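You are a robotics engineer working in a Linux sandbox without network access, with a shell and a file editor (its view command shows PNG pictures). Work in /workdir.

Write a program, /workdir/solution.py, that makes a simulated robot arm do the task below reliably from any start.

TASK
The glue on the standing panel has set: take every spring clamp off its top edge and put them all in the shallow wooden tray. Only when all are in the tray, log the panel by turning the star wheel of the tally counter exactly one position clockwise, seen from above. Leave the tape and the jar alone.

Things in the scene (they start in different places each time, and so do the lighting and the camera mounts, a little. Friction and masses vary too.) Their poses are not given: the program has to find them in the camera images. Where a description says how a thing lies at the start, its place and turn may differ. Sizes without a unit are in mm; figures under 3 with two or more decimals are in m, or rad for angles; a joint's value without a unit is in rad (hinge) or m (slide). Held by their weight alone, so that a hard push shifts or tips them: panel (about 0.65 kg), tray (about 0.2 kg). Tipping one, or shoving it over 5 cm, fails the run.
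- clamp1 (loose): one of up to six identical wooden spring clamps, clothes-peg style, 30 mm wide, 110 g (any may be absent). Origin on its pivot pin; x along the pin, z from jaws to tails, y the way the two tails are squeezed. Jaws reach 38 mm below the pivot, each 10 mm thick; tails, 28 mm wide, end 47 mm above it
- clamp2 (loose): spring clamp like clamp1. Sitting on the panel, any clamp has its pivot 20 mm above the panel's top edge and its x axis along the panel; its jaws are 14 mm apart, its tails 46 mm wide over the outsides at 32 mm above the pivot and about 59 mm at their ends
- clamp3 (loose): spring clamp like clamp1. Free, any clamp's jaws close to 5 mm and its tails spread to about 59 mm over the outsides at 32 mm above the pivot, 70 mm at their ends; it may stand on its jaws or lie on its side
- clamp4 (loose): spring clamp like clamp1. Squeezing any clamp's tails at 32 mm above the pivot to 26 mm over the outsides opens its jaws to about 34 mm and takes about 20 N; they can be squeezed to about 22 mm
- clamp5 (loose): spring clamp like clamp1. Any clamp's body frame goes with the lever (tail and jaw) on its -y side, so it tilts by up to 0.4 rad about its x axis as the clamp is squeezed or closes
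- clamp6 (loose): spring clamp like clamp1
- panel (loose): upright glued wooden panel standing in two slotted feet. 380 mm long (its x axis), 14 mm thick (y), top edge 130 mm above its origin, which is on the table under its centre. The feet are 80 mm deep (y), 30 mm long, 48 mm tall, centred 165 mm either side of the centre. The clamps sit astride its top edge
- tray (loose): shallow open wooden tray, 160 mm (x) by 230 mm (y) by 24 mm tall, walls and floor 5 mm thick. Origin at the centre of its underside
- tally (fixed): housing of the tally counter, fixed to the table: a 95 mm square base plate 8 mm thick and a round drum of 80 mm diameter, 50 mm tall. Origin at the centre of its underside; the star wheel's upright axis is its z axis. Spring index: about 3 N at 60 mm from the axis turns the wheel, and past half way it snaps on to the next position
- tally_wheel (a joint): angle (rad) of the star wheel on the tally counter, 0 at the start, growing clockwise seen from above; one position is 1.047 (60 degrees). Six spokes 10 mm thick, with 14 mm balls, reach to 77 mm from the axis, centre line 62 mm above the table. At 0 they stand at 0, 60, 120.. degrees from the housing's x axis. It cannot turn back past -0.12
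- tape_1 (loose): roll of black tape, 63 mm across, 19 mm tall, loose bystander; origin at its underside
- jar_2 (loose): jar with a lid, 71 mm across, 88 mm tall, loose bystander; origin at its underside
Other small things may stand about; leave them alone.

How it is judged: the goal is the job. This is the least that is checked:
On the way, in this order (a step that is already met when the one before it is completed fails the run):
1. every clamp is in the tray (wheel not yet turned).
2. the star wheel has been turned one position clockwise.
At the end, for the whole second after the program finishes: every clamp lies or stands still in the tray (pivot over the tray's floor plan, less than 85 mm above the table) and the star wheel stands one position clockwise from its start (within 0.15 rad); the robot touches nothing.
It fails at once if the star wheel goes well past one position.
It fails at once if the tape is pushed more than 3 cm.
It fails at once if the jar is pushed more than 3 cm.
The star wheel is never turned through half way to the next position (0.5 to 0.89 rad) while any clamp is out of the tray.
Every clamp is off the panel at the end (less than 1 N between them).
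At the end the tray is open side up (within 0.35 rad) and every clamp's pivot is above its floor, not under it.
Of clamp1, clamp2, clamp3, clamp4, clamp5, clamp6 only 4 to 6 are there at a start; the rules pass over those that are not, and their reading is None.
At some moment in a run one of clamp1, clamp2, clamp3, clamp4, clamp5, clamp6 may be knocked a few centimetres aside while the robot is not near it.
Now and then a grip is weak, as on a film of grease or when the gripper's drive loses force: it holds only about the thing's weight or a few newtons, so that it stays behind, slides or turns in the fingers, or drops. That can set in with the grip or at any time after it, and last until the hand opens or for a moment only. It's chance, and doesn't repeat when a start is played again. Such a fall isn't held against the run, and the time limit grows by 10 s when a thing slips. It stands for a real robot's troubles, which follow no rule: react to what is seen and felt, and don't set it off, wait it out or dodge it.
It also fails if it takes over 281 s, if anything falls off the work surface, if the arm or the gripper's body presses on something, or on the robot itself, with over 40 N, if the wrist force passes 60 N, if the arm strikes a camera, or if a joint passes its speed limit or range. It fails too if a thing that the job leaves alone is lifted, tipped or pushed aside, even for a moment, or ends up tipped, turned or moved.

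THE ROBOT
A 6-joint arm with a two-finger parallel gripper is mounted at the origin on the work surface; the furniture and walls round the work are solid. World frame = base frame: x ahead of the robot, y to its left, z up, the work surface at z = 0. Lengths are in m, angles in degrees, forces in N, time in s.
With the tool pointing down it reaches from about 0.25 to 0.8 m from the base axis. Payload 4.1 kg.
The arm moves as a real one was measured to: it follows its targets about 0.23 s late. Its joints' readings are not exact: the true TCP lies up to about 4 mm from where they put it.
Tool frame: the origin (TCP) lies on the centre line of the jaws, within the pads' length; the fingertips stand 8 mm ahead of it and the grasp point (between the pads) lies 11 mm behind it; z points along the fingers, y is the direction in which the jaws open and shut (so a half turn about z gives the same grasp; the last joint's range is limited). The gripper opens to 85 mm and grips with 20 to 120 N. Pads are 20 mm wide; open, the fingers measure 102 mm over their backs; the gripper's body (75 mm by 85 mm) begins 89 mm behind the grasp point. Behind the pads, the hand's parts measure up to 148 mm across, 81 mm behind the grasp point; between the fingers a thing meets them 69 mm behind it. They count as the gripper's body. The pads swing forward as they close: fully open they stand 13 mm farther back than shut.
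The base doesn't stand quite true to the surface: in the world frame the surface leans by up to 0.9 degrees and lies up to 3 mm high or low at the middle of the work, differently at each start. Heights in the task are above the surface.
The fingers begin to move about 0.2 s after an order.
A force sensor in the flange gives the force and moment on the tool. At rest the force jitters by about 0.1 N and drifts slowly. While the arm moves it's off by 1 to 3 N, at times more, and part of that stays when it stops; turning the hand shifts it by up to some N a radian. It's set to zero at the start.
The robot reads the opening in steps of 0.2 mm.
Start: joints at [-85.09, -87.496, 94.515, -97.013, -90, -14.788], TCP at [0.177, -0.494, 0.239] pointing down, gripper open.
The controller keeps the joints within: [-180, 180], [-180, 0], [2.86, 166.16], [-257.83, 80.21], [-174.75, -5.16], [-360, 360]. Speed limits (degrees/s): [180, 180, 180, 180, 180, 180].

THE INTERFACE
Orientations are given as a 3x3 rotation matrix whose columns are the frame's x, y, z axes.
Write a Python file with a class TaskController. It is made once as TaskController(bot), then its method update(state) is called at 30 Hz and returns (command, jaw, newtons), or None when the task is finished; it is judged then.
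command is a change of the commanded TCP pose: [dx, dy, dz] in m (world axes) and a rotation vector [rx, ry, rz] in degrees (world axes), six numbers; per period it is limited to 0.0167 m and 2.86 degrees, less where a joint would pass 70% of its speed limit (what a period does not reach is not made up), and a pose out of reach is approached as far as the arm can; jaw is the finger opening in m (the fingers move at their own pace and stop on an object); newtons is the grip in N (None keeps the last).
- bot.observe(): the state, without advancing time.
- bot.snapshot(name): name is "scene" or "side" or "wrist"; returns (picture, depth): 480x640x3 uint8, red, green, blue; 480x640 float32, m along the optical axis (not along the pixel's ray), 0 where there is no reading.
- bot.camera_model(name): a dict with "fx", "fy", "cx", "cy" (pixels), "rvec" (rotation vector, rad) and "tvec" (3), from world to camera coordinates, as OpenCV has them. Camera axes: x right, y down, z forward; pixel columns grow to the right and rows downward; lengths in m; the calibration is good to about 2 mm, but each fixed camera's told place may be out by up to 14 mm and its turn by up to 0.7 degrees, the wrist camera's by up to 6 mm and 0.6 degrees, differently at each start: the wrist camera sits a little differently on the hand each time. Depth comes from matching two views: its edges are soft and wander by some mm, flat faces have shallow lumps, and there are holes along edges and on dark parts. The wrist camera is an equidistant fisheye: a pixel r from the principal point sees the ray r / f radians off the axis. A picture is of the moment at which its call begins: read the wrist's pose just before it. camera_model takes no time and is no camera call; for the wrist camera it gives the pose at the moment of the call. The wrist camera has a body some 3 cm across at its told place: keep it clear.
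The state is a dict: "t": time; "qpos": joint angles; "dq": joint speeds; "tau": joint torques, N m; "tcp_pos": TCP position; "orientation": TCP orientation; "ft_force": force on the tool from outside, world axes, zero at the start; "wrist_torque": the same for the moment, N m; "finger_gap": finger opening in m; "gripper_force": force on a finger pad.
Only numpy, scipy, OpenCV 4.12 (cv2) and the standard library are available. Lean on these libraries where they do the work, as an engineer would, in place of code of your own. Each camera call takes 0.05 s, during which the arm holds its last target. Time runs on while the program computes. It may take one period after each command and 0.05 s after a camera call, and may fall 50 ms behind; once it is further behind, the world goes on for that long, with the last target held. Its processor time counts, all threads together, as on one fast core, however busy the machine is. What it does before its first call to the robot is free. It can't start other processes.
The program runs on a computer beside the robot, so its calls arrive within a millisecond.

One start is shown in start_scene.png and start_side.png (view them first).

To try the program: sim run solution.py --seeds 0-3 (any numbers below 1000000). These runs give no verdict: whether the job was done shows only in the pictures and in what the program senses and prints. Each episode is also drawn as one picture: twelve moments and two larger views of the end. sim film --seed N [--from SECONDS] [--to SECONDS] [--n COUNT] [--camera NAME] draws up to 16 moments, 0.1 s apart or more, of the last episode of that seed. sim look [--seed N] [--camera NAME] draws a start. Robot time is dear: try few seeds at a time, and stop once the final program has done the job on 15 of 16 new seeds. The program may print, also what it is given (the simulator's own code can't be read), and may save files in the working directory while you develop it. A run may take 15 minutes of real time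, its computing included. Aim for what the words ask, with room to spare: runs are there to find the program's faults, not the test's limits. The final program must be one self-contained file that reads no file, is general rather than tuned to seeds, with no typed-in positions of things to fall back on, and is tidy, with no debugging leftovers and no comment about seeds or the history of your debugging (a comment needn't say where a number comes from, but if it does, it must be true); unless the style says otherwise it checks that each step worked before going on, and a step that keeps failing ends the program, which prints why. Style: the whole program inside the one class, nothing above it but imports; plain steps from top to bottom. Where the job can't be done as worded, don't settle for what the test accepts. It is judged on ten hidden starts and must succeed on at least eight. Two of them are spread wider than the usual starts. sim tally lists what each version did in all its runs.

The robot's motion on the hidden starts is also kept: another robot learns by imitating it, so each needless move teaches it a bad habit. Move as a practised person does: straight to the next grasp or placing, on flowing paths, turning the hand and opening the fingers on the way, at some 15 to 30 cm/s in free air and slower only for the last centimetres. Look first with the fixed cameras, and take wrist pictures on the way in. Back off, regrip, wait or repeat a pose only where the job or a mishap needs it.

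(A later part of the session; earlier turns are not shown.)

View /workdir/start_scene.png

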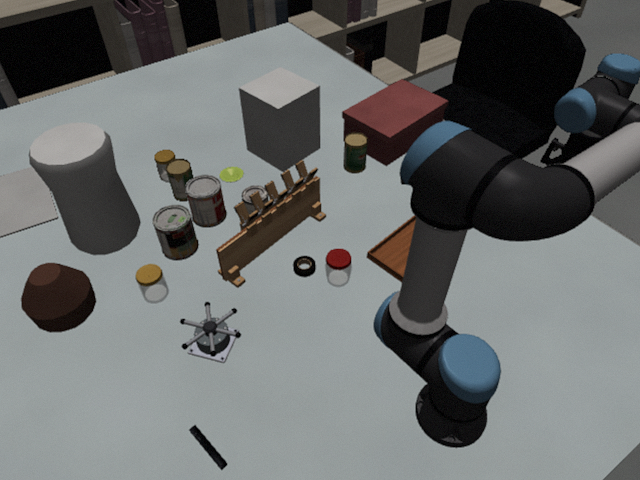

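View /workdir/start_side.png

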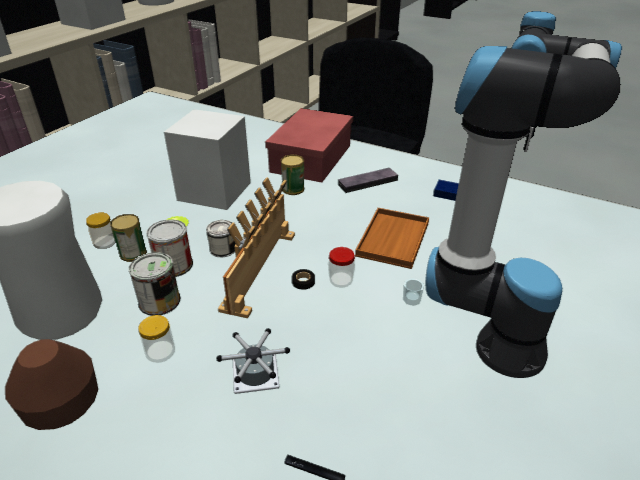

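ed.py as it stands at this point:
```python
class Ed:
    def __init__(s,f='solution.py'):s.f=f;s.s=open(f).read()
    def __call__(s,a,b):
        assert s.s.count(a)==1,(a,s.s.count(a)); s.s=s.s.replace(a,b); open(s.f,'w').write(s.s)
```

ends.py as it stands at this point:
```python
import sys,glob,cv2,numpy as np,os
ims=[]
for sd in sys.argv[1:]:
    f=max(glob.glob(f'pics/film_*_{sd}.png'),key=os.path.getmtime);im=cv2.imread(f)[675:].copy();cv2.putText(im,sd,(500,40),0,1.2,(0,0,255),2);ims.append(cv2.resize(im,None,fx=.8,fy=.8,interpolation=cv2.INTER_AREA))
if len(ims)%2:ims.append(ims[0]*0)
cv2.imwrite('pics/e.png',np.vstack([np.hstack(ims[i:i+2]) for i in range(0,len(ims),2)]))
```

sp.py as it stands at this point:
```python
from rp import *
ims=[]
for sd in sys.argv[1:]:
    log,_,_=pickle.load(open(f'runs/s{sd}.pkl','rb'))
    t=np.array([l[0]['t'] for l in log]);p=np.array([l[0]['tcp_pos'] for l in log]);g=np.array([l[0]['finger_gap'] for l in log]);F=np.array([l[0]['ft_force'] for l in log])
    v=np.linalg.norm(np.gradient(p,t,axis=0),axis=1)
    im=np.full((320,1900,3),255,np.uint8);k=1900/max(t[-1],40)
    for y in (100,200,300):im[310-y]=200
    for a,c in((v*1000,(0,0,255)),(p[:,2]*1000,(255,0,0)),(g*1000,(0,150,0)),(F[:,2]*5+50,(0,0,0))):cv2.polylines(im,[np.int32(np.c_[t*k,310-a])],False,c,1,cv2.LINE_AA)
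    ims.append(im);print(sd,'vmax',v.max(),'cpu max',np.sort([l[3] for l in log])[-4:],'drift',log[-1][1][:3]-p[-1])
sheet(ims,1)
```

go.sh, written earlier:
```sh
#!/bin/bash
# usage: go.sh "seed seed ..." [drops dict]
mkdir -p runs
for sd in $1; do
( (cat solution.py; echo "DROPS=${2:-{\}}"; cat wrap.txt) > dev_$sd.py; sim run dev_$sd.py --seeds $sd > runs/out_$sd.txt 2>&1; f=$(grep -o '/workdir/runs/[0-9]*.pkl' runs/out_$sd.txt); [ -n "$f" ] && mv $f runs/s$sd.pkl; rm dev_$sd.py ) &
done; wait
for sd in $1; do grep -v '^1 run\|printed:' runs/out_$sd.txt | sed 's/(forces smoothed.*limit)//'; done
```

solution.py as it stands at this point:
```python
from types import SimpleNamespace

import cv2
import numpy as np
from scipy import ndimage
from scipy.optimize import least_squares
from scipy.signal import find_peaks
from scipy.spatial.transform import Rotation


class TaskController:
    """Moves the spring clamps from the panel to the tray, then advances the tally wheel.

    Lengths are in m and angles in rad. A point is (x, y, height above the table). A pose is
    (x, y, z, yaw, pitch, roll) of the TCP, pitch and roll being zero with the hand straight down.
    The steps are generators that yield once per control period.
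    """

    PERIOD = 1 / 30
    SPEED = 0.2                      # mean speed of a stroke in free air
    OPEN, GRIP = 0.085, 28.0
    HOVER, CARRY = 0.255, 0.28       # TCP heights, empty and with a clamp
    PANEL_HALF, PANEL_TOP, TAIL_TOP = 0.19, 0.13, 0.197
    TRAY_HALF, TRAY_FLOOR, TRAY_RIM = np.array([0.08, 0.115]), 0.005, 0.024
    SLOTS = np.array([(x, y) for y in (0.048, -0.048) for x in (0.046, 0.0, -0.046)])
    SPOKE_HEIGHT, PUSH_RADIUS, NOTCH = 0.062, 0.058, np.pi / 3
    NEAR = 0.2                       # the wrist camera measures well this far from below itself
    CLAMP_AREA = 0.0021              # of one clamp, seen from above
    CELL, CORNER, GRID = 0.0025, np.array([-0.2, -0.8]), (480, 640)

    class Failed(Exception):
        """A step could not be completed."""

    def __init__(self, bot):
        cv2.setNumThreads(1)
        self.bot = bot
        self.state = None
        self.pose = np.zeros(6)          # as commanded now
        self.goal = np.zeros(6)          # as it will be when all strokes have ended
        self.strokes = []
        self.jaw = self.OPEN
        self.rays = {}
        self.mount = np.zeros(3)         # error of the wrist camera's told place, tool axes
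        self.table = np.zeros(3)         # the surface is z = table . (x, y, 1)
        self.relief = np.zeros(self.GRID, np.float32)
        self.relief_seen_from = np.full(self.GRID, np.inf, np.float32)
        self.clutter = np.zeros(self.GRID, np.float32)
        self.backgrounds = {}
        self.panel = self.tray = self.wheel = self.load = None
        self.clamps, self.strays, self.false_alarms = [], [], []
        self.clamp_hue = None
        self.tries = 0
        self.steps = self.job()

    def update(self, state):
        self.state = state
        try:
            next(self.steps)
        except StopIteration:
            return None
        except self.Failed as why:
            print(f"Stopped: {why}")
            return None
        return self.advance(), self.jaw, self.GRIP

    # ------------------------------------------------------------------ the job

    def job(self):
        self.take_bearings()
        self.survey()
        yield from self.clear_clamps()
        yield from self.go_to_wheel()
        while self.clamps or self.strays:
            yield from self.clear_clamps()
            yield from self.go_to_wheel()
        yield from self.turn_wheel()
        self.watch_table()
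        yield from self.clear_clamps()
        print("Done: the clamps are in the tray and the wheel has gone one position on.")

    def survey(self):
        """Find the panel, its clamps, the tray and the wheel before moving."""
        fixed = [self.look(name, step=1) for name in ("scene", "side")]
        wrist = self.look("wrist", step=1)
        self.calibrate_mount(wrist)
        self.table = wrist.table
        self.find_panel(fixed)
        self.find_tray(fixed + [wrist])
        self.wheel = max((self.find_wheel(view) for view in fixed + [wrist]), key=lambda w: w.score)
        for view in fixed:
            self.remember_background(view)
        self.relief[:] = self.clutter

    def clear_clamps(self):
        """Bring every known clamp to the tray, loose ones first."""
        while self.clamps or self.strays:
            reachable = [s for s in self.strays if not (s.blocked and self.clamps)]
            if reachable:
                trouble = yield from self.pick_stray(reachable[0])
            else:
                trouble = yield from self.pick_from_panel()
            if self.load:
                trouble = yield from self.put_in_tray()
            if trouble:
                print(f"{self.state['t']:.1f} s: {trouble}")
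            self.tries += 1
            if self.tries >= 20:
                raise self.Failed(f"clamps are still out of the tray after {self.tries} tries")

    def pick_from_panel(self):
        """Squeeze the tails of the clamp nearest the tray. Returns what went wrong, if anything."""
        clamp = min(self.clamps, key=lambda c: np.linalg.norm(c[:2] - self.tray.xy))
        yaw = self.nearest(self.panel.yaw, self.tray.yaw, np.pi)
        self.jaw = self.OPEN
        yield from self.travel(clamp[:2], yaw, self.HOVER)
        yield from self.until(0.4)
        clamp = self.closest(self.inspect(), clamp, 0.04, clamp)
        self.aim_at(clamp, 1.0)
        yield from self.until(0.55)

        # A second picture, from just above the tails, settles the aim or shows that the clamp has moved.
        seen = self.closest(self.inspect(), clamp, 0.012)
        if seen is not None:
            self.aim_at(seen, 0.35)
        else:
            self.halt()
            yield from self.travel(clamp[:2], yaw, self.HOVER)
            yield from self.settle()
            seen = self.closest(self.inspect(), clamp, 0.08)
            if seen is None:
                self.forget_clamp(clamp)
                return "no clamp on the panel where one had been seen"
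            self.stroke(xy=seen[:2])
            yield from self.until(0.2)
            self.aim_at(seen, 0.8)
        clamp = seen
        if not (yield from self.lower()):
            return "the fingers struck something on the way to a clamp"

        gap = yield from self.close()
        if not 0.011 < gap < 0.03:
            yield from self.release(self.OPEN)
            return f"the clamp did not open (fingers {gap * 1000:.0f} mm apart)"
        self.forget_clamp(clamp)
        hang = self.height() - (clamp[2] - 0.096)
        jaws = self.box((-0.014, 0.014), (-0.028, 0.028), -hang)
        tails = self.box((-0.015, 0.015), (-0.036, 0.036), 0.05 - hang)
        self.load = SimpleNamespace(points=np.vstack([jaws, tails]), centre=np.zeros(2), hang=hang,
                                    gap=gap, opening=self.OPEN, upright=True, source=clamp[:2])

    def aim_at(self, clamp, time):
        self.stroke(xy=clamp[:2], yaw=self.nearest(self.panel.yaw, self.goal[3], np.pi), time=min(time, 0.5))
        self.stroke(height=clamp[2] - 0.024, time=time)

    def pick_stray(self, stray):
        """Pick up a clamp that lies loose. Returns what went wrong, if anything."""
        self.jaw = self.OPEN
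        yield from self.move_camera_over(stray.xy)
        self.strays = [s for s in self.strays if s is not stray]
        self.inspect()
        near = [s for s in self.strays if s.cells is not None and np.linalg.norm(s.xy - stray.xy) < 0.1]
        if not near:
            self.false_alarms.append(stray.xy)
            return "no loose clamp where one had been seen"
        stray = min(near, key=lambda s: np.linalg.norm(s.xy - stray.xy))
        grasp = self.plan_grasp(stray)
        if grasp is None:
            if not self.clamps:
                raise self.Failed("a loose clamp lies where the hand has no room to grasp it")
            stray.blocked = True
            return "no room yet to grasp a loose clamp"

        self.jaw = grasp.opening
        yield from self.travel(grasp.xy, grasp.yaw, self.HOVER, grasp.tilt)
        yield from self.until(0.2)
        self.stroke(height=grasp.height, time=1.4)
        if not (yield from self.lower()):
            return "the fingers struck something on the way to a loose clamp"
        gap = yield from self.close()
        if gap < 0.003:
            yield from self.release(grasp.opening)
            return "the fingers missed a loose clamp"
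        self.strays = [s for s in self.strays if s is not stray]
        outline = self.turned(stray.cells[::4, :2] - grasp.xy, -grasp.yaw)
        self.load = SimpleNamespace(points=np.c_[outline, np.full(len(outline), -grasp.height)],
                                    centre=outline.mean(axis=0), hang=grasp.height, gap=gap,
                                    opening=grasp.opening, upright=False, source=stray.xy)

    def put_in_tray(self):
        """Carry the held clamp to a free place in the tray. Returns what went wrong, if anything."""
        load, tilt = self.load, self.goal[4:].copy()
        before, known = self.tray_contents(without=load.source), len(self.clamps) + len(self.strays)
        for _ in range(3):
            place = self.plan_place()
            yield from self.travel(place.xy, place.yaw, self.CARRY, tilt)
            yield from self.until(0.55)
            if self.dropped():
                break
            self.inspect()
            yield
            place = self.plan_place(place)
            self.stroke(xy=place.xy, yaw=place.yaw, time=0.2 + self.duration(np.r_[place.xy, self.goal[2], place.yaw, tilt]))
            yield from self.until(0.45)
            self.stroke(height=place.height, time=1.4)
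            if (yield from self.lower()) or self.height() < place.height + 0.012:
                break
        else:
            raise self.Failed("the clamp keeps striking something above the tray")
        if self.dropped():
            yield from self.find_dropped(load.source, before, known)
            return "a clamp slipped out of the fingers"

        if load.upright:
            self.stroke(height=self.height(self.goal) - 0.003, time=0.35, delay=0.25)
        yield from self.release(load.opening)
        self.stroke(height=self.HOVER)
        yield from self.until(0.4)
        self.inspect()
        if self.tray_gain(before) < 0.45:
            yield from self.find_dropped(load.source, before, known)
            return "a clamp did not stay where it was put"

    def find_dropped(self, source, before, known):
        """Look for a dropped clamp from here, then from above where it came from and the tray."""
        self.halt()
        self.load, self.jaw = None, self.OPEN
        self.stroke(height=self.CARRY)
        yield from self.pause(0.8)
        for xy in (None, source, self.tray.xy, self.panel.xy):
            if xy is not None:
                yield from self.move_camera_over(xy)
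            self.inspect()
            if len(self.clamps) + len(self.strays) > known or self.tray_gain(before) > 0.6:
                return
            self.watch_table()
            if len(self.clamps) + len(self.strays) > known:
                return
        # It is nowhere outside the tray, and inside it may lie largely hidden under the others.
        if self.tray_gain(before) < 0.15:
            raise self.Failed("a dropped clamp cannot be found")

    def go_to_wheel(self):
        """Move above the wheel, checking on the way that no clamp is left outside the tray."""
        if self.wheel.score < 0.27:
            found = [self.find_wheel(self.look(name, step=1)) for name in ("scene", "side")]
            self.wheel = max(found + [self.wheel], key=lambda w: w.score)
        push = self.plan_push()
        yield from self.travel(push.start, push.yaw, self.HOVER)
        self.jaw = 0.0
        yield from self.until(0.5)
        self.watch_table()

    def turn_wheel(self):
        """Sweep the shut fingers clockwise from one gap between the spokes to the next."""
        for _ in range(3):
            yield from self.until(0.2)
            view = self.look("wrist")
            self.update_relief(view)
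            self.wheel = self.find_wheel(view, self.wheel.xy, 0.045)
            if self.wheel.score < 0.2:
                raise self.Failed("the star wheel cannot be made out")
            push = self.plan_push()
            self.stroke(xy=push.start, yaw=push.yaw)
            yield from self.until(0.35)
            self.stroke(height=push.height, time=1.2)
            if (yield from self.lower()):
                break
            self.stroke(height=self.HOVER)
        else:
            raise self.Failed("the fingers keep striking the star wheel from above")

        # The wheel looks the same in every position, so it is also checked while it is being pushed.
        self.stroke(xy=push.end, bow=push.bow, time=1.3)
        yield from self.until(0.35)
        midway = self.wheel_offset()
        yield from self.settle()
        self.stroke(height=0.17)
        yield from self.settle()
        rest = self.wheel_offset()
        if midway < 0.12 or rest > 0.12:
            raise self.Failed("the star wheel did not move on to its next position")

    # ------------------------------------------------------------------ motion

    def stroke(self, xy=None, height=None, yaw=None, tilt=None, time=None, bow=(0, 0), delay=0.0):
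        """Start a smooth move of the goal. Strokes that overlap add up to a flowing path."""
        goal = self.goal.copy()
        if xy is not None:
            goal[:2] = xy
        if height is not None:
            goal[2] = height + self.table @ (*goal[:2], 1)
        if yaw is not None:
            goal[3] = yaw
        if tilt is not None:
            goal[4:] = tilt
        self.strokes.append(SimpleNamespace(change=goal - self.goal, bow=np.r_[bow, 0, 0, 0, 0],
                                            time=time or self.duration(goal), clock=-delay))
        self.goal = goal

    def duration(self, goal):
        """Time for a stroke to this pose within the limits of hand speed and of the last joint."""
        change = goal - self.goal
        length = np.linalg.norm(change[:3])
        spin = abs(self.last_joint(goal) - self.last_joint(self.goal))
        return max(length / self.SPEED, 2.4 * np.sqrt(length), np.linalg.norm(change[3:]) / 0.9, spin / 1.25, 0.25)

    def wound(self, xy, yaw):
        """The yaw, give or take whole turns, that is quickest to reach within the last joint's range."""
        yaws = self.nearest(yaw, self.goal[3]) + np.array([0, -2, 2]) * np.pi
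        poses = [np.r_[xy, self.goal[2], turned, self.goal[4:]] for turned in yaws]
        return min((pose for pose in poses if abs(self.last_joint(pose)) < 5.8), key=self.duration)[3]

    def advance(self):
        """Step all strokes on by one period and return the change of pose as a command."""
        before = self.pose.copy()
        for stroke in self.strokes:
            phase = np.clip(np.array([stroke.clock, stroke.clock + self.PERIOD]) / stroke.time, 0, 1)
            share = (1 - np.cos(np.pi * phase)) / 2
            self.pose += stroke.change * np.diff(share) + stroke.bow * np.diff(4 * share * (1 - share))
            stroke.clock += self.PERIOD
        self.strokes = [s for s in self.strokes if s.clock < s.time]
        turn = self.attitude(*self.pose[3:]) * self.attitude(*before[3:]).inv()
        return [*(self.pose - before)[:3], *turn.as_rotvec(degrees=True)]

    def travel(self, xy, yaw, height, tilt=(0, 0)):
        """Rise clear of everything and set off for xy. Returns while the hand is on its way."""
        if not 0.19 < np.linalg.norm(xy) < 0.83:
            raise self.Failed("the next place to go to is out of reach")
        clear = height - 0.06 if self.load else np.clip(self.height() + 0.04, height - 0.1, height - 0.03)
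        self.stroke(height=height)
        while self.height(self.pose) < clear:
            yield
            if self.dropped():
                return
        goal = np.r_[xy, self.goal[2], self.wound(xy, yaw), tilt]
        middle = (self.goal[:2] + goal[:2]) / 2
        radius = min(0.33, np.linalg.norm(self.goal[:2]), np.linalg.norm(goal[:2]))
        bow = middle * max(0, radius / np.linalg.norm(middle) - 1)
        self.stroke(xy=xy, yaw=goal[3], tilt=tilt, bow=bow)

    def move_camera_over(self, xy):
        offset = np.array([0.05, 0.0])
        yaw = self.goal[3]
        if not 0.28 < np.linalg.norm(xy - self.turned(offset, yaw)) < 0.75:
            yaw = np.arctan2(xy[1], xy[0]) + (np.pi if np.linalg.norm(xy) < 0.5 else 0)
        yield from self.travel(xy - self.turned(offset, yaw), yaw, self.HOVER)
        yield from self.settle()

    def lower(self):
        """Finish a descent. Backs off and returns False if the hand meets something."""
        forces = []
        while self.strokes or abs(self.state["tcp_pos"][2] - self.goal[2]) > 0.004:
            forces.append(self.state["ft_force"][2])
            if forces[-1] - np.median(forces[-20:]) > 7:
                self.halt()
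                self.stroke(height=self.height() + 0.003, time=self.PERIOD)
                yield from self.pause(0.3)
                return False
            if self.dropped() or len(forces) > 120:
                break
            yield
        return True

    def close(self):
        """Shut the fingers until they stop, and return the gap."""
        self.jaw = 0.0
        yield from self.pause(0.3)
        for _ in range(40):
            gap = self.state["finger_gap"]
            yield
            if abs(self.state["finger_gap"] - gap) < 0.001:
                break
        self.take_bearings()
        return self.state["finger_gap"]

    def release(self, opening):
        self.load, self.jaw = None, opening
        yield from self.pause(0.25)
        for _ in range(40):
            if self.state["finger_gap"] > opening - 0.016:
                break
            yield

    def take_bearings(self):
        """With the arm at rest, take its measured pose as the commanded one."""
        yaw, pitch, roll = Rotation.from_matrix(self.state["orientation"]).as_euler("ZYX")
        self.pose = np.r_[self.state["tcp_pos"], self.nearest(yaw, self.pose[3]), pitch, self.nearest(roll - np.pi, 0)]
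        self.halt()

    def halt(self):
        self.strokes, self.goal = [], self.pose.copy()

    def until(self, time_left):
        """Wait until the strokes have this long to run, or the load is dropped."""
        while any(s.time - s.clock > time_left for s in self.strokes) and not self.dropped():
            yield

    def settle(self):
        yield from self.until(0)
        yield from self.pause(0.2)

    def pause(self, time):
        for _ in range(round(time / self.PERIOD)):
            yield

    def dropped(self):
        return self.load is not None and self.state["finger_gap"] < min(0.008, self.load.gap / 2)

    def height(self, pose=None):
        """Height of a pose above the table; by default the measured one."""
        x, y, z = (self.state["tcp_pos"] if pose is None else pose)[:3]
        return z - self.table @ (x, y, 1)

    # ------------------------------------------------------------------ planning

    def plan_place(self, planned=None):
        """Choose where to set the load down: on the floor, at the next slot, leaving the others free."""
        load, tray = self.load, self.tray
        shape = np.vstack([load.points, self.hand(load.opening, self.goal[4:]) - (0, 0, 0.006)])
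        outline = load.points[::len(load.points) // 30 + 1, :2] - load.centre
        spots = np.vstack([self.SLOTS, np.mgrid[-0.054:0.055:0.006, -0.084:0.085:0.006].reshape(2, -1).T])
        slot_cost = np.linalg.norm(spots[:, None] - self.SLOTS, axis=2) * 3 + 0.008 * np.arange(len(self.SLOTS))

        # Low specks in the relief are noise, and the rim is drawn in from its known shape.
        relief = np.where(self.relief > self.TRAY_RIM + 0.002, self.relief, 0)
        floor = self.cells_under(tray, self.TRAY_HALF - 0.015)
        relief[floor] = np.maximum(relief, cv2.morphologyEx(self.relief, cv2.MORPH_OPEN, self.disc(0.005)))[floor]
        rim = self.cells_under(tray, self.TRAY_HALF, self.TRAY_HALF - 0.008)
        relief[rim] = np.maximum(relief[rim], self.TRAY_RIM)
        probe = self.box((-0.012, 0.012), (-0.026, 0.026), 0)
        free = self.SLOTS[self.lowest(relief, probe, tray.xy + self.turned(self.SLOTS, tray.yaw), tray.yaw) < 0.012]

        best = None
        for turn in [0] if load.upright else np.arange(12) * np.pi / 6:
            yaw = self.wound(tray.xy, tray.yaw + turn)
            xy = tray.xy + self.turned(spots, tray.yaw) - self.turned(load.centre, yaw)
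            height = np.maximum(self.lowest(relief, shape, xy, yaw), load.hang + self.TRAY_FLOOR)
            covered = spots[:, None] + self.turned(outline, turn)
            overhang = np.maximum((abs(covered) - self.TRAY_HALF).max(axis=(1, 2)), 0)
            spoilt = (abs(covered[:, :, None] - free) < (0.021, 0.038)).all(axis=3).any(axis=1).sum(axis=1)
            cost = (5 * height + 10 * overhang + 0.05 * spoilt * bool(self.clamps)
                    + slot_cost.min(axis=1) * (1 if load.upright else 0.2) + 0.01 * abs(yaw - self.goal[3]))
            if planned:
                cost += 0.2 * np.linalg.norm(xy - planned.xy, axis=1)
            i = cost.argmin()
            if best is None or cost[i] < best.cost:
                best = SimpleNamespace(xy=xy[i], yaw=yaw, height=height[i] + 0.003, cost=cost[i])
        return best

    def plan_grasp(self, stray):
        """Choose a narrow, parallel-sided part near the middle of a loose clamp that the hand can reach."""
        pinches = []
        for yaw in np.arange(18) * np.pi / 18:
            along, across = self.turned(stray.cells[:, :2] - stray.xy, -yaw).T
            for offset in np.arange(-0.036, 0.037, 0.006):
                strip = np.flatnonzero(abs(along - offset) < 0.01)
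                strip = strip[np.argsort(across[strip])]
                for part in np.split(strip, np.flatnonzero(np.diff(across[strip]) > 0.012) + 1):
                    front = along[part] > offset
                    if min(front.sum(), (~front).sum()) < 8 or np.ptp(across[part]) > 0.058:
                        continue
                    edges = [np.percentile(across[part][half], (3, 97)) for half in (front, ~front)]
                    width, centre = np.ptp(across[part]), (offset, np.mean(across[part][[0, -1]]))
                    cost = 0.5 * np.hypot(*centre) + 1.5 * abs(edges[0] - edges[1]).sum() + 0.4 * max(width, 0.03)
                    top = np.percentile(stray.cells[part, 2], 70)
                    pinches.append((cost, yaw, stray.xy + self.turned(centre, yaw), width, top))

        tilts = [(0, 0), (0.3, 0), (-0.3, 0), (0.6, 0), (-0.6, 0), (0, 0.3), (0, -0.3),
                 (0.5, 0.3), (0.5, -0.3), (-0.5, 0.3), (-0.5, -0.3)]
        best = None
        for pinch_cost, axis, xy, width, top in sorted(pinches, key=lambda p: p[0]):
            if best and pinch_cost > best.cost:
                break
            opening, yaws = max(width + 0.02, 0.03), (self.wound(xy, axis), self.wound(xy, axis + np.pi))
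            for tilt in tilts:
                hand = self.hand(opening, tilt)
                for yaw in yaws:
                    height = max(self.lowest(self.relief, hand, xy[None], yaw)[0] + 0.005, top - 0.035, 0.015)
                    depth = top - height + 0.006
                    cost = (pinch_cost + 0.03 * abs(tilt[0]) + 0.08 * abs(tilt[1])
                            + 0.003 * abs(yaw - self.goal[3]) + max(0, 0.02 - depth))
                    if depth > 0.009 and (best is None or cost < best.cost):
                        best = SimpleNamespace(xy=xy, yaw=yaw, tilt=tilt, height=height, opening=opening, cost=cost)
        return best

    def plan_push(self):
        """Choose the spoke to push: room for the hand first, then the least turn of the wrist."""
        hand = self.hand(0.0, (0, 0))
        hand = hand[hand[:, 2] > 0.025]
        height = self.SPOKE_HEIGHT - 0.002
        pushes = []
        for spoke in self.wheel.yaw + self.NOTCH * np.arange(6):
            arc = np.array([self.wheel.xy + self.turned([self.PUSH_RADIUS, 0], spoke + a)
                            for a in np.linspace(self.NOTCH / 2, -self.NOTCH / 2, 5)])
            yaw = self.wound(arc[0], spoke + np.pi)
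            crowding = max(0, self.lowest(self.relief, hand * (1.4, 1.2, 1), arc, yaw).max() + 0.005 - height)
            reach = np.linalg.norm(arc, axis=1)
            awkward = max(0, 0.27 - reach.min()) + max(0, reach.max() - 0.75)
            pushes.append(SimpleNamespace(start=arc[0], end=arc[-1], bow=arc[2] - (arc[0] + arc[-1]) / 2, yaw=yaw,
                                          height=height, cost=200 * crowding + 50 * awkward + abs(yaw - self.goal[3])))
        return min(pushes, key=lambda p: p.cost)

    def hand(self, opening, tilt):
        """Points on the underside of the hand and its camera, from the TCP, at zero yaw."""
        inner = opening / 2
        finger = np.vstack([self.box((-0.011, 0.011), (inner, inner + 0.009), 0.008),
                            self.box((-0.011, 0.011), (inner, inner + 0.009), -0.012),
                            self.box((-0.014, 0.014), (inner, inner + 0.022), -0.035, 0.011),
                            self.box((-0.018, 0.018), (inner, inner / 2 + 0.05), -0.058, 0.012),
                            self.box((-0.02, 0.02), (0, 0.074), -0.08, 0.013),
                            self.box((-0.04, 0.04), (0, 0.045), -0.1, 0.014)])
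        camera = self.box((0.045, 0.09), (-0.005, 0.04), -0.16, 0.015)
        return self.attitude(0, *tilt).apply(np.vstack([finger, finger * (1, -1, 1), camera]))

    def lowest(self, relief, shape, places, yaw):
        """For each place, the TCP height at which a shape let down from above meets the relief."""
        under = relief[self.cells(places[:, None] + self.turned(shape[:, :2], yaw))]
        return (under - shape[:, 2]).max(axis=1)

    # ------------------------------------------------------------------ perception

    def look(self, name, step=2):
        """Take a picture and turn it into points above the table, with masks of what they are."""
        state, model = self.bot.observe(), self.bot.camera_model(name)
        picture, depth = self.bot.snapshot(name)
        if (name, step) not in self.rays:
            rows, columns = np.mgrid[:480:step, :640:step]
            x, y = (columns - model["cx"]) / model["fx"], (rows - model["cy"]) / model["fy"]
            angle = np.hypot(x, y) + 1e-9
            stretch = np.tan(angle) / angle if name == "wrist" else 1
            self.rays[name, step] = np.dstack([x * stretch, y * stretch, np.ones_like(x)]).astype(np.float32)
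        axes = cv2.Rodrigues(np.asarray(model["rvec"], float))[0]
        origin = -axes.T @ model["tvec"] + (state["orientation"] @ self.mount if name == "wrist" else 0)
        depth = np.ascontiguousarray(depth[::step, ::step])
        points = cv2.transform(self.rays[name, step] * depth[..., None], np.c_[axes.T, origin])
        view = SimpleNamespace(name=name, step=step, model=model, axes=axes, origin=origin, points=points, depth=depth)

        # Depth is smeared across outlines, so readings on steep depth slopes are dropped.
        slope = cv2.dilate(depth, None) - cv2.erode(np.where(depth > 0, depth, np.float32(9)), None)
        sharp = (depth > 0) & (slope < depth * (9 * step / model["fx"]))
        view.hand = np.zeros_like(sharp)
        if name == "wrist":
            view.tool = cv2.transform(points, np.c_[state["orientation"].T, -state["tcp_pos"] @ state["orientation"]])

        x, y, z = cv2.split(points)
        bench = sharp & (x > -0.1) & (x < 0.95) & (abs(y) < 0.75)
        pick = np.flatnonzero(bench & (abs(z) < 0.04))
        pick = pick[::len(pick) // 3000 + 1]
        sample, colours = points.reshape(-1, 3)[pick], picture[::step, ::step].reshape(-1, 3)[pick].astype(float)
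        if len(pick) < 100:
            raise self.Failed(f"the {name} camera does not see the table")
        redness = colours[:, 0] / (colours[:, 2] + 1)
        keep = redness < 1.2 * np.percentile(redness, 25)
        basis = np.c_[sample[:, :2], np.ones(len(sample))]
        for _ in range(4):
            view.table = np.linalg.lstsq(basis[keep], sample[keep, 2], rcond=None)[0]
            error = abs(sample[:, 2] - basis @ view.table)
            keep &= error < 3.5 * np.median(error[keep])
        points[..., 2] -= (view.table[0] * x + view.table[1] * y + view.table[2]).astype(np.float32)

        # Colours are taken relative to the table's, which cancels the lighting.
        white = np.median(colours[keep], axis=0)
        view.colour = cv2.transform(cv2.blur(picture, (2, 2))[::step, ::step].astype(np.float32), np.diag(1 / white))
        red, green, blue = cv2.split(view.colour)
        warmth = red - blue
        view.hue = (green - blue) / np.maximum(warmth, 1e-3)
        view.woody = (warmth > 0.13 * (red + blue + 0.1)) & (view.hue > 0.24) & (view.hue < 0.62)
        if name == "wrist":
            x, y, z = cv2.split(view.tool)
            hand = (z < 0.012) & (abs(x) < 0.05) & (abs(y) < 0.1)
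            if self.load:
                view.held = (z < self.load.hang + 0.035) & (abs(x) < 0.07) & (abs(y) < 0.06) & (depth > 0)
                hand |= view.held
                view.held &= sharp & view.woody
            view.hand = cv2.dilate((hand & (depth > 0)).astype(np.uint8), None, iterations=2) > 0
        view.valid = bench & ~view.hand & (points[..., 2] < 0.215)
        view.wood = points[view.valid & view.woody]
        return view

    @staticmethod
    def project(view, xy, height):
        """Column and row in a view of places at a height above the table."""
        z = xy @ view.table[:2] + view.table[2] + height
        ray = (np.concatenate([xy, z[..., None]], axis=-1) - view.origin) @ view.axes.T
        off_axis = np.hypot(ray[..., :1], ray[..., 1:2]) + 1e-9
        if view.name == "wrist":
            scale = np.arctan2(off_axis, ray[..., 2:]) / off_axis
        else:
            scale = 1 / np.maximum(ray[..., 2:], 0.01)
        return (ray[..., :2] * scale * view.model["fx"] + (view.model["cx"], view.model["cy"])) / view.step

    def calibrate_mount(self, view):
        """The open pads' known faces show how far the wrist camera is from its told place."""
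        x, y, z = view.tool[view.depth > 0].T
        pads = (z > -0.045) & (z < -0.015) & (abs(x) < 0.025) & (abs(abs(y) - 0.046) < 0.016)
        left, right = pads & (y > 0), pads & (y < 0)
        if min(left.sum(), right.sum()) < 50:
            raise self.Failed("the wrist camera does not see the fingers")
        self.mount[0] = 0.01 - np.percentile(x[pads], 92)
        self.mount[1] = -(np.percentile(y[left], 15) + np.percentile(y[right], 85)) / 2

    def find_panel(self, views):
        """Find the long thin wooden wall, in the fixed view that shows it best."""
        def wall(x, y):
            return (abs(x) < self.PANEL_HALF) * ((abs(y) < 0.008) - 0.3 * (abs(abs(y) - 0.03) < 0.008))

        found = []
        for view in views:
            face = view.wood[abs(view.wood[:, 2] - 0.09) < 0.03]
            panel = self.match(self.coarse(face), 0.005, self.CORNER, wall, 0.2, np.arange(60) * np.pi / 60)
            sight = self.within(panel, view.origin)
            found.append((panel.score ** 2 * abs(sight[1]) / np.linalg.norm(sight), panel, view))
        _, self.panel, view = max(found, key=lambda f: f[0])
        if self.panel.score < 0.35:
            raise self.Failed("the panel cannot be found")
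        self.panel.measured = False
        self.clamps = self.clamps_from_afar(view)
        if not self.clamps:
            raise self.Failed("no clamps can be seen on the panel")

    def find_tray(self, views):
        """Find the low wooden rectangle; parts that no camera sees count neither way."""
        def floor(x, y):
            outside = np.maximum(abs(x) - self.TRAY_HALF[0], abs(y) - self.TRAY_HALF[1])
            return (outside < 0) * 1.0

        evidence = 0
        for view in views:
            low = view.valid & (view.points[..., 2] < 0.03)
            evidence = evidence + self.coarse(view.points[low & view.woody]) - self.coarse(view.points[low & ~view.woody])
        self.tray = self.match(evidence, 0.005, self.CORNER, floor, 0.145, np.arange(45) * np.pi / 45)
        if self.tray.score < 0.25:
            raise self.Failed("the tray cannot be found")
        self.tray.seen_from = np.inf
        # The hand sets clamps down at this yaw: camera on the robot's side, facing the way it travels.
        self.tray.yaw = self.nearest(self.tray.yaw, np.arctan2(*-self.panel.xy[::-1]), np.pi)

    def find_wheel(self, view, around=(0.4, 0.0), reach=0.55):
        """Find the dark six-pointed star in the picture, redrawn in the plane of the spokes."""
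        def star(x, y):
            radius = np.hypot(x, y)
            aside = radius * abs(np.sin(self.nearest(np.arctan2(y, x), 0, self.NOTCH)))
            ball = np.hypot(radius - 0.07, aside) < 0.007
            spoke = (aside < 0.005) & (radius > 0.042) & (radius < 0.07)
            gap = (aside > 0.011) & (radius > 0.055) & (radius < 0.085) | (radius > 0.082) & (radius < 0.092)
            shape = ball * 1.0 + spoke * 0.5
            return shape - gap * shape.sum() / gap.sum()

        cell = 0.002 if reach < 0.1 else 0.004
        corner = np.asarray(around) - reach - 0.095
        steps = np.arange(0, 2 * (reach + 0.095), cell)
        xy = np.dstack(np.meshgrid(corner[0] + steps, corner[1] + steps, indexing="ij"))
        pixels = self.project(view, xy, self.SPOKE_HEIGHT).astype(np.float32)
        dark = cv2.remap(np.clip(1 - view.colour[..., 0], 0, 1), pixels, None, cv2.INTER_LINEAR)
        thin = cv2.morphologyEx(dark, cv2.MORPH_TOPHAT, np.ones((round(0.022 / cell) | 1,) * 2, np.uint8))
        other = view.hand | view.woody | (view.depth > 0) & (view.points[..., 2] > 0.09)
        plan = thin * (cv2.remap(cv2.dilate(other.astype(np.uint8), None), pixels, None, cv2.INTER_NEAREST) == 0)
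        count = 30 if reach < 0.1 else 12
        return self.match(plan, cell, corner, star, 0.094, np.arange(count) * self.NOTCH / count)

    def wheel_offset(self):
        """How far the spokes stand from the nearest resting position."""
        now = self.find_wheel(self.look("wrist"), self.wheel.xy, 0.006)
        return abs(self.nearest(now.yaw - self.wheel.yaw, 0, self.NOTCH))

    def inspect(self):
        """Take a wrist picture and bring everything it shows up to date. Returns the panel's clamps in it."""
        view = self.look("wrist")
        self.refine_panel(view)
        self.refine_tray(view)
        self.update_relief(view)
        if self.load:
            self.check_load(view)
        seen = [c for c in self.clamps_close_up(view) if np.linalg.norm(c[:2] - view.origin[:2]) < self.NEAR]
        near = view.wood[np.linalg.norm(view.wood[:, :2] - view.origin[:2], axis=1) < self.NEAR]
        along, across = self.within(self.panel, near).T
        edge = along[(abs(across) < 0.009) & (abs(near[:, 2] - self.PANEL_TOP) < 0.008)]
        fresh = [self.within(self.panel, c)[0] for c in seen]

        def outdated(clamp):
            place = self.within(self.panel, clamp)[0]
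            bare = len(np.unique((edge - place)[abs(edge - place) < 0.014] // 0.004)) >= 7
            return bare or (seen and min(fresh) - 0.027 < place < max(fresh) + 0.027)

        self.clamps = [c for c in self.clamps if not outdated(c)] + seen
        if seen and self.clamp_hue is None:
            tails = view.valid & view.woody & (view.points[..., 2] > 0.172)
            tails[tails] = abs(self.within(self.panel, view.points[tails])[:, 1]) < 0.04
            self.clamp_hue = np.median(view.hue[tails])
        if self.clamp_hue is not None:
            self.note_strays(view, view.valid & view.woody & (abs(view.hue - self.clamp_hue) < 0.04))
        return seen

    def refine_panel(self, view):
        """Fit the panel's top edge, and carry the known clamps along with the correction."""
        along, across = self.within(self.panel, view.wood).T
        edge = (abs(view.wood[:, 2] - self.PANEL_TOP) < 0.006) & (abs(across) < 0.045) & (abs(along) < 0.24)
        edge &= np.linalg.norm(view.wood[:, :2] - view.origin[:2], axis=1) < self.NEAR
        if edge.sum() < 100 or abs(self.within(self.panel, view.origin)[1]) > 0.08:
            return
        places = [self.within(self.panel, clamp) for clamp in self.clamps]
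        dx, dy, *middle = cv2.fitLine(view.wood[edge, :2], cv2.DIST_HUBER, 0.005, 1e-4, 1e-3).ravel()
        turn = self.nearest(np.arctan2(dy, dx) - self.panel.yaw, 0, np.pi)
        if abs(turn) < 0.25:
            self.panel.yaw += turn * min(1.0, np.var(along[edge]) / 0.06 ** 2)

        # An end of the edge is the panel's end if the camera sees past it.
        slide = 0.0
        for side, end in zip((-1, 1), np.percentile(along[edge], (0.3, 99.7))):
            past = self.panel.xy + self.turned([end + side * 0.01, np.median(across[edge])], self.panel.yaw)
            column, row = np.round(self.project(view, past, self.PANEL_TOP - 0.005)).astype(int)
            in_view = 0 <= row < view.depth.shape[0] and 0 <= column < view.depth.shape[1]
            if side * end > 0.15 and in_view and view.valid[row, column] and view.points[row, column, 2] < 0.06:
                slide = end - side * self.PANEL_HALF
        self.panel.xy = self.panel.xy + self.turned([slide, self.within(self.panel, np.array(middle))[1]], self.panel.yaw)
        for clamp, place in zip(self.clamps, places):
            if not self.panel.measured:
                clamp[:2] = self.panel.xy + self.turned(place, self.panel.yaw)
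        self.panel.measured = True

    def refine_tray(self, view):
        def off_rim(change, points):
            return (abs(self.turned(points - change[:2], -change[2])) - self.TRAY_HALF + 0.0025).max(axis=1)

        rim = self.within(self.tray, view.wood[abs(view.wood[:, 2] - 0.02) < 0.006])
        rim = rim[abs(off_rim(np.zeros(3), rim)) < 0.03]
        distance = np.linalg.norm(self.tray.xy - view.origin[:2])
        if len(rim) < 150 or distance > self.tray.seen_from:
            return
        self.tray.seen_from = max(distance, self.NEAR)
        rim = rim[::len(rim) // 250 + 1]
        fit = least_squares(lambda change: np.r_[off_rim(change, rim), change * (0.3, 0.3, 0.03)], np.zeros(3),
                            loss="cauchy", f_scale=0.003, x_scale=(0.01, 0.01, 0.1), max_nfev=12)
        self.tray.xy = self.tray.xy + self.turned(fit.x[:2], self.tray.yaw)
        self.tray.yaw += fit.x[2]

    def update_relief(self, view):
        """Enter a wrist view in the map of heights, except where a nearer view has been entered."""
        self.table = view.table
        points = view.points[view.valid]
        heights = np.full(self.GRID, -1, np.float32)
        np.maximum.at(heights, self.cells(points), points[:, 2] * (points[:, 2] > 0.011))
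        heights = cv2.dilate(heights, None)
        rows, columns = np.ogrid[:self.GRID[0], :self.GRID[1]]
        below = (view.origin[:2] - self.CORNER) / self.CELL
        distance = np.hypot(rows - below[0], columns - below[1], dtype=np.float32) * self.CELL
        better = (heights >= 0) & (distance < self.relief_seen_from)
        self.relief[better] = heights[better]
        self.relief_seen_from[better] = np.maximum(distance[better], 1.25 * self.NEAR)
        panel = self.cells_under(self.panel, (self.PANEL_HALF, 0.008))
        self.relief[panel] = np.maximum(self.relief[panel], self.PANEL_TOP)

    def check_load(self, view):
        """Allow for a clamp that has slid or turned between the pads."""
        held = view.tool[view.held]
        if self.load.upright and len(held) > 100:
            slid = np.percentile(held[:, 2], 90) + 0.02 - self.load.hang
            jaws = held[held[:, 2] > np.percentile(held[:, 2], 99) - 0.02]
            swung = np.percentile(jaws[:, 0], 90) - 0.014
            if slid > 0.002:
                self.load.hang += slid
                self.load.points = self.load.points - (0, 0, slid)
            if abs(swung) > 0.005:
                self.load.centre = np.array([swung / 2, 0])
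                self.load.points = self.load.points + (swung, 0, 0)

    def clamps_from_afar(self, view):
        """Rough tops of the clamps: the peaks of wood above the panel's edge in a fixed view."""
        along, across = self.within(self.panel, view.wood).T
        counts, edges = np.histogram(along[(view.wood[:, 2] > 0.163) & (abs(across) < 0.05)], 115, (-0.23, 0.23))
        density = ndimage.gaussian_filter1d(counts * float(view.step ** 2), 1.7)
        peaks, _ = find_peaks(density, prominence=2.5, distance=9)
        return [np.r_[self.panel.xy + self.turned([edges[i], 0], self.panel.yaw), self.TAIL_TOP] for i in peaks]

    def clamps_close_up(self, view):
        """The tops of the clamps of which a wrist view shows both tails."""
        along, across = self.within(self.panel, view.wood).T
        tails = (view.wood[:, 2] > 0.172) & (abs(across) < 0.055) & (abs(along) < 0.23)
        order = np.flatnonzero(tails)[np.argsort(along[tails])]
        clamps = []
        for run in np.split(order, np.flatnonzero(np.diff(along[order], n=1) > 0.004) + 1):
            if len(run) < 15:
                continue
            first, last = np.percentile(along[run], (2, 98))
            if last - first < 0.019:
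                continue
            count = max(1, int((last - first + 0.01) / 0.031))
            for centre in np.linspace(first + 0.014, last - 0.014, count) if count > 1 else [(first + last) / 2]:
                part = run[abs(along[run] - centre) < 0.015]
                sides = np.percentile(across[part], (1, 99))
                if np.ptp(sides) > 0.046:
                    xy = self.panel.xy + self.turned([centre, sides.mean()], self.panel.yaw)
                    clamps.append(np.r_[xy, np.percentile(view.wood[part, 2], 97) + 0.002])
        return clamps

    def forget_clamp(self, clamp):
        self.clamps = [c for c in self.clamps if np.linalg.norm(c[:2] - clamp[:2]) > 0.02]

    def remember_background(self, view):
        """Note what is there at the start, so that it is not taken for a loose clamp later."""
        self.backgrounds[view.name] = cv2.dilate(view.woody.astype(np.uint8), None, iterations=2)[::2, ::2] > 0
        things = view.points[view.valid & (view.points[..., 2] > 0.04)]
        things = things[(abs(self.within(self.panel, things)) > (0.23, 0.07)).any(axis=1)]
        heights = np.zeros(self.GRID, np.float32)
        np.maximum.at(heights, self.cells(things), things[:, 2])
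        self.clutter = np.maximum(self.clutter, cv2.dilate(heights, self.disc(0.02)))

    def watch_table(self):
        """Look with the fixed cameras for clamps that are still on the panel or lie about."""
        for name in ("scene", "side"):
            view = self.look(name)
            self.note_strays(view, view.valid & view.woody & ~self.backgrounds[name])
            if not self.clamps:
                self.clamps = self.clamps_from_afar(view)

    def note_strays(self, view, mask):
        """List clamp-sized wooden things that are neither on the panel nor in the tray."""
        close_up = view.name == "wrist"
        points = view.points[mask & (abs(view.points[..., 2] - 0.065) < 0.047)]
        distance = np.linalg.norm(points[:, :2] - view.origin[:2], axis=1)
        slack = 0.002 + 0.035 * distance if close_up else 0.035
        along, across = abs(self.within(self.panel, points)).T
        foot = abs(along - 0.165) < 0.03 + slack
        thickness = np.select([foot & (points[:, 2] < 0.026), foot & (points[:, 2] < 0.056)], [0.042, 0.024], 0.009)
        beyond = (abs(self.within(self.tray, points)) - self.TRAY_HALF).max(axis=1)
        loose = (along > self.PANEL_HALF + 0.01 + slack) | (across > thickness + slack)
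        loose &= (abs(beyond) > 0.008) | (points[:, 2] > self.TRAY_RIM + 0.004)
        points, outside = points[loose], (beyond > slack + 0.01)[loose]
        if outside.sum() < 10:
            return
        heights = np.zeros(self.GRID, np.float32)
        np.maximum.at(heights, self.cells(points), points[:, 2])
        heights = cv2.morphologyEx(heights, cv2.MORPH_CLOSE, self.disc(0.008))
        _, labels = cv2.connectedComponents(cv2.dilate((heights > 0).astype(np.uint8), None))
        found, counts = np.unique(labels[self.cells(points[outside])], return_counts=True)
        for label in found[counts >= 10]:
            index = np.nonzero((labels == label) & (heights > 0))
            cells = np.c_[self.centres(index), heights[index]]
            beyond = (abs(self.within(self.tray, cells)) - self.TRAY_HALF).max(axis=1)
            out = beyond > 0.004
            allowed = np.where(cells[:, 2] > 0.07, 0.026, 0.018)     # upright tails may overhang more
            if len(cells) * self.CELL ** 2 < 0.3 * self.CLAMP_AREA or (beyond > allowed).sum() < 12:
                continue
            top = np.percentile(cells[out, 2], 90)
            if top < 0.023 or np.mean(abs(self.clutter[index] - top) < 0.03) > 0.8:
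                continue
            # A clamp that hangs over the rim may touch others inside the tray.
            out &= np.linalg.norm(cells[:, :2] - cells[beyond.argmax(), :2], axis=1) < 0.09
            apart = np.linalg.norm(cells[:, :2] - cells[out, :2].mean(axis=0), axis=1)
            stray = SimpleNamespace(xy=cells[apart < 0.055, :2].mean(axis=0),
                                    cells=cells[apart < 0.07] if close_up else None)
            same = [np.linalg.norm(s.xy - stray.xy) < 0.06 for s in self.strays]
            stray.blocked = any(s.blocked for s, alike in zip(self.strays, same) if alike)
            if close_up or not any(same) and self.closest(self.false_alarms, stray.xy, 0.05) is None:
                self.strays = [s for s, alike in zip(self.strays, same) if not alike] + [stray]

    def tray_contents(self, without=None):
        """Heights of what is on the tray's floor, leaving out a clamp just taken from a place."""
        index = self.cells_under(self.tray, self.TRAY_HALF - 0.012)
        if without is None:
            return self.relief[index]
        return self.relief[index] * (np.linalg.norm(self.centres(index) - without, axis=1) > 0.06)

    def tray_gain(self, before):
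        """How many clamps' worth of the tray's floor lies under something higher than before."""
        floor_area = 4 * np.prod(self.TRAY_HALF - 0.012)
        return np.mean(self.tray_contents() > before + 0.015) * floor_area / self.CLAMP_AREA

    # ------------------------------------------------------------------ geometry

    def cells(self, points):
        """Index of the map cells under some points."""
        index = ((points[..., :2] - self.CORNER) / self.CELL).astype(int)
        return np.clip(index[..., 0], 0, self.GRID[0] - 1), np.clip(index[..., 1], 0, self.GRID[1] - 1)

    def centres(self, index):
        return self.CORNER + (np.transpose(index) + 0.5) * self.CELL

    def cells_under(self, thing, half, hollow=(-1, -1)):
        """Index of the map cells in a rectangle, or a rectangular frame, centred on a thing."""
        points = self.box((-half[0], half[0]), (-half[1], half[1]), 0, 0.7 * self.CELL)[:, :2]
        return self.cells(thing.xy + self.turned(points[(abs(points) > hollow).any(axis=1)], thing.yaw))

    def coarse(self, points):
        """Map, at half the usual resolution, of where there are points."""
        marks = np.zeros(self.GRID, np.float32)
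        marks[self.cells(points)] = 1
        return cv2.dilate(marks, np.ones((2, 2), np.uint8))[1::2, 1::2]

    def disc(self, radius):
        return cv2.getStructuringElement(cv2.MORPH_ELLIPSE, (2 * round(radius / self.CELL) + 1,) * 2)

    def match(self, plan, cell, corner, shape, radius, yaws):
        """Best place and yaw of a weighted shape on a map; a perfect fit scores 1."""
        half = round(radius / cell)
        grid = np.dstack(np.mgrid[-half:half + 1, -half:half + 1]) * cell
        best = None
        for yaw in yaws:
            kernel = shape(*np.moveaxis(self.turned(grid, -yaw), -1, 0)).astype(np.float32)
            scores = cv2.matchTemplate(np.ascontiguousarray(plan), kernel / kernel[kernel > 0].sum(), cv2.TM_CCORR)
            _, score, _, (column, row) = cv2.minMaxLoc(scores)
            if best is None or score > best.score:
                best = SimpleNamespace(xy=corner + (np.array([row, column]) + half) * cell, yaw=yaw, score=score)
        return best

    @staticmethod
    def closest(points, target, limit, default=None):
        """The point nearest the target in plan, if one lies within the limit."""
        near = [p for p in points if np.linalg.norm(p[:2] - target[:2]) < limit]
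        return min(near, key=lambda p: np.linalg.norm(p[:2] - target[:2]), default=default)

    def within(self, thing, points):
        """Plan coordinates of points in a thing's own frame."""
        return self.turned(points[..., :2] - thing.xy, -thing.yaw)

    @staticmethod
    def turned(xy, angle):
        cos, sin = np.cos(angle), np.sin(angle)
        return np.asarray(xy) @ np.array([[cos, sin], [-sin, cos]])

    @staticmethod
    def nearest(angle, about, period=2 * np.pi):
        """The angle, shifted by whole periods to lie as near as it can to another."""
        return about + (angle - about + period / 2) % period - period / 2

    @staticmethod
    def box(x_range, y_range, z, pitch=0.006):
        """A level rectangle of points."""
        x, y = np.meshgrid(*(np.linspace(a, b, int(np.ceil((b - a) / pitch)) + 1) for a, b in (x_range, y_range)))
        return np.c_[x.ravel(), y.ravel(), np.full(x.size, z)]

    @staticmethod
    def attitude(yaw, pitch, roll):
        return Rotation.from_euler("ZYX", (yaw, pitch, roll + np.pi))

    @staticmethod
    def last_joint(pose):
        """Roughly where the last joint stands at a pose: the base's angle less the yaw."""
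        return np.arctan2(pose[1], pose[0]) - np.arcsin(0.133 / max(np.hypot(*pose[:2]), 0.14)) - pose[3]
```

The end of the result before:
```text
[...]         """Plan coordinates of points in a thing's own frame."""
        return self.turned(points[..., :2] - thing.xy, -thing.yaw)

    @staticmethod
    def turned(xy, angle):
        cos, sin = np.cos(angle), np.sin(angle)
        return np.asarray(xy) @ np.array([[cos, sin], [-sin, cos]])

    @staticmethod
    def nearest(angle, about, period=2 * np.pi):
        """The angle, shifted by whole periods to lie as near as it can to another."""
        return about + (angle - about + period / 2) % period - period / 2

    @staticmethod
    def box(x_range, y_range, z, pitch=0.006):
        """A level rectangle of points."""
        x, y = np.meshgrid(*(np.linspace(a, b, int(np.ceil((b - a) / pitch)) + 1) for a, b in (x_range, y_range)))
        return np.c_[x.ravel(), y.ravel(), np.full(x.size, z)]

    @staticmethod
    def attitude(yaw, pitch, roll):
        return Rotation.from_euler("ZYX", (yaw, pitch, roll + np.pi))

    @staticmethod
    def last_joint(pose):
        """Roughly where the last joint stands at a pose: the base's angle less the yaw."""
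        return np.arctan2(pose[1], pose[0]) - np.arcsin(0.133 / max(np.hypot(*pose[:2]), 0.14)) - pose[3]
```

```bash
cd /workdir; python3 - <<'E'
from ed import Ed
rep=Ed()
def between(a,b,new):
    i=rep.s.index(a);j=rep.s.index(b,i);rep(rep.s[i:j],new)
rep('''            self.stroke(xy=place.xy, yaw=place.yaw, time=0.2 + self.duration(np.r_[place.xy, self.goal[2], place.yaw, tilt]))
''','''            time = 0.2 + self.duration(np.r_[place.xy, self.goal[2], place.yaw, tilt])
            self.stroke(xy=place.xy, yaw=place.yaw, time=time)
''')
rep('''            outside = np.maximum(abs(x) - self.TRAY_HALF[0], abs(y) - self.TRAY_HALF[1])
            return (outside < 0) * 1.0
''','''            return (abs(x) < self.TRAY_HALF[0]) & (abs(y) < self.TRAY_HALF[1])
''')
rep('''            evidence = evidence + self.coarse(view.points[low & view.woody]) - self.coarse(view.points[low & ~view.woody])
''','''            evidence += self.coarse(view.points[low & view.woody]) - self.coarse(view.points[low & ~view.woody])
''')
rep('''        self.panel.xy = self.panel.xy + self.turned([slide, self.within(self.panel, np.array(middle))[1]], self.panel.yaw)
        for clamp, place in zip(self.clamps, places):
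            if not self.panel.measured:
''','''        sideways = self.within(self.panel, np.array(middle))[1]
        self.panel.xy = self.panel.xy + self.turned([slide, sideways], self.panel.yaw)
        if not self.panel.measured:
            for clamp, place in zip(self.clamps, places):
''')
rep("Fit the panel's top edge, and carry the known clamps along with the correction.","Fit the panel's top edge. The first correction also applies to the clamps seen from afar.")
between('''        seen = [c for c in self.clamps_close_up(view)''','''    def refine_panel''','''        seen = self.update_clamps(view)
        if seen and self.clamp_hue is None:
            tails = view.valid & view.woody & (view.points[..., 2] > 0.172)
            tails[tails] = abs(self.within(self.panel, view.points[tails])[:, 1]) < 0.04
            self.clamp_hue = np.median(view.hue[tails])
        if self.clamp_hue is not None:
            self.note_strays(view, view.valid & view.woody & (abs(view.hue - self.clamp_hue) < 0.04))
        return seen

    def update_clamps(self, view):
        """Replace the listed clamps along the stretch of panel that a wrist view shows well."""
''' + rep.s[rep.s.index("        seen = [c for c in self.clamps_close_up(view)"):rep.s.index("        if seen and self.clamp_hue")] + "        return seen\n\n")
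rep("on a map; a perfect fit scores 1.","on a map, scored per unit of positive weight.")
rep("    def refine_tray(self, view):\n",'    def refine_tray(self, view):\n        """Fit the tray\'s rim, unless it has been seen from nearer."""\n')
rep("    def aim_at(self, clamp, time):\n",'    def aim_at(self, clamp, time):\n        """Come down with the pads either side of a clamp\'s tails."""\n')
rep("    def move_camera_over(self, xy):\n",'    def move_camera_over(self, xy):\n        """Stop where the wrist camera looks straight down on a place."""\n')
rep("    def release(self, opening):\n",'    def release(self, opening):\n        """Open the fingers and wait until they are letting go."""\n')
rep('''        self.relief = np.zeros(self.GRID, np.float32)
''','''        self.relief = np.zeros(self.GRID, np.float32)      # map of the heights of things
''')
rep("        self.clutter = np.zeros(self.GRID, np.float32)\n","        self.clutter = np.zeros(self.GRID, np.float32)     # the same for bystanders, at the start\n")
rep('''        self.clamps, self.strays, self.false_alarms = [], [], []
''','''        self.clamps = []                 # tops of the clamps on the panel
        self.strays = []                 # clamps lying loose outside the tray
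        self.false_alarms = []
''')
rep("    CELL, CORNER, GRID = 0.0025, np.array([-0.2, -0.8]), (480, 640)\n","    CELL, CORNER, GRID = 0.0025, np.array([-0.2, -0.8]), (480, 640)      # maps of the table\n")
rep("    def job(self):\n",'    def job(self):\n        """Clamps first; the wheel only once a last look has found none outside the tray."""\n')
E
awk 'length>120{print FILENAME": "FNR}' solution.py
cp wrap.txt wrap0.txt; cat >> wrap.txt <<'E'
_W = TaskController
class TaskController(_W):
    k=0; hold=None
    def inspect(s):
        r=_W.inspect(s); s.k+=1
        return [] if s.k==2 else r
    def close(s):
        if s.n==1: s.hold=(s.state['t'],.9,.052)
        if s.n==3:
            s.hold=(s.state['t'],2.0,.064); yield from _W.close(s); return .0193
        return (yield from _W.close(s))
    def update(s,st):
        r=_W.update(s,st)
        if r and s.hold and st['t']-s.hold[0]<s.hold[1]: r=(r[0],max(r[1],s.hold[2]),r[2])
        return r
E
./go.sh "110 111"; cp wrap0.txt wrap.txt; python3 ends.py 110 111; python3 sp.py 110 111
```

View /workdir/pics/e.png

```text
seed 110: ran (65.88 s, 0.22 s of it while the program computed)
  peaks : {'wrist_N': 3.6, 'joint_speed': 0.55}
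    15.0 s: the clamp did not open (fingers 52 mm apart)
    31.2 s: a clamp slipped out of the fingers
    wheel offset 0.42 score 0.50
    wheel offset 0.00 score 0.50
    Done: the clamps are in the tray and the wheel has gone one position on.
    clamps grips 7 /workdir/runs/221119109.pkl
seed 110 drawn, picture: /workdir/pics/film_40_110.png
seed 111: ran (65.85 s, 0.17 s of it while the program computed)
  peaks : {'wrist_N': 3.73, 'joint_speed': 0.63}
    14.2 s: the clamp did not open (fingers 52 mm apart)
    26.9 s: a clamp slipped out of the fingers
    wheel offset 0.35 score 0.42
    wheel offset 0.00 score 0.42
    Done: the clamps are in the tray and the wheel has gone one position on.
    clamps grips 8 /workdir/runs/221126871.pkl
seed 111 drawn, picture: /workdir/pics/film_41_111.png
110 vmax 0.3109606473323462 cpu max [0.052 0.052 0.066 0.288] drift [-0.    -0.     0.005]
111 vmax 0.30856310757333083 cpu max [0.037 0.055 0.063 0.292] drift [-0.    -0.     0.005]
```

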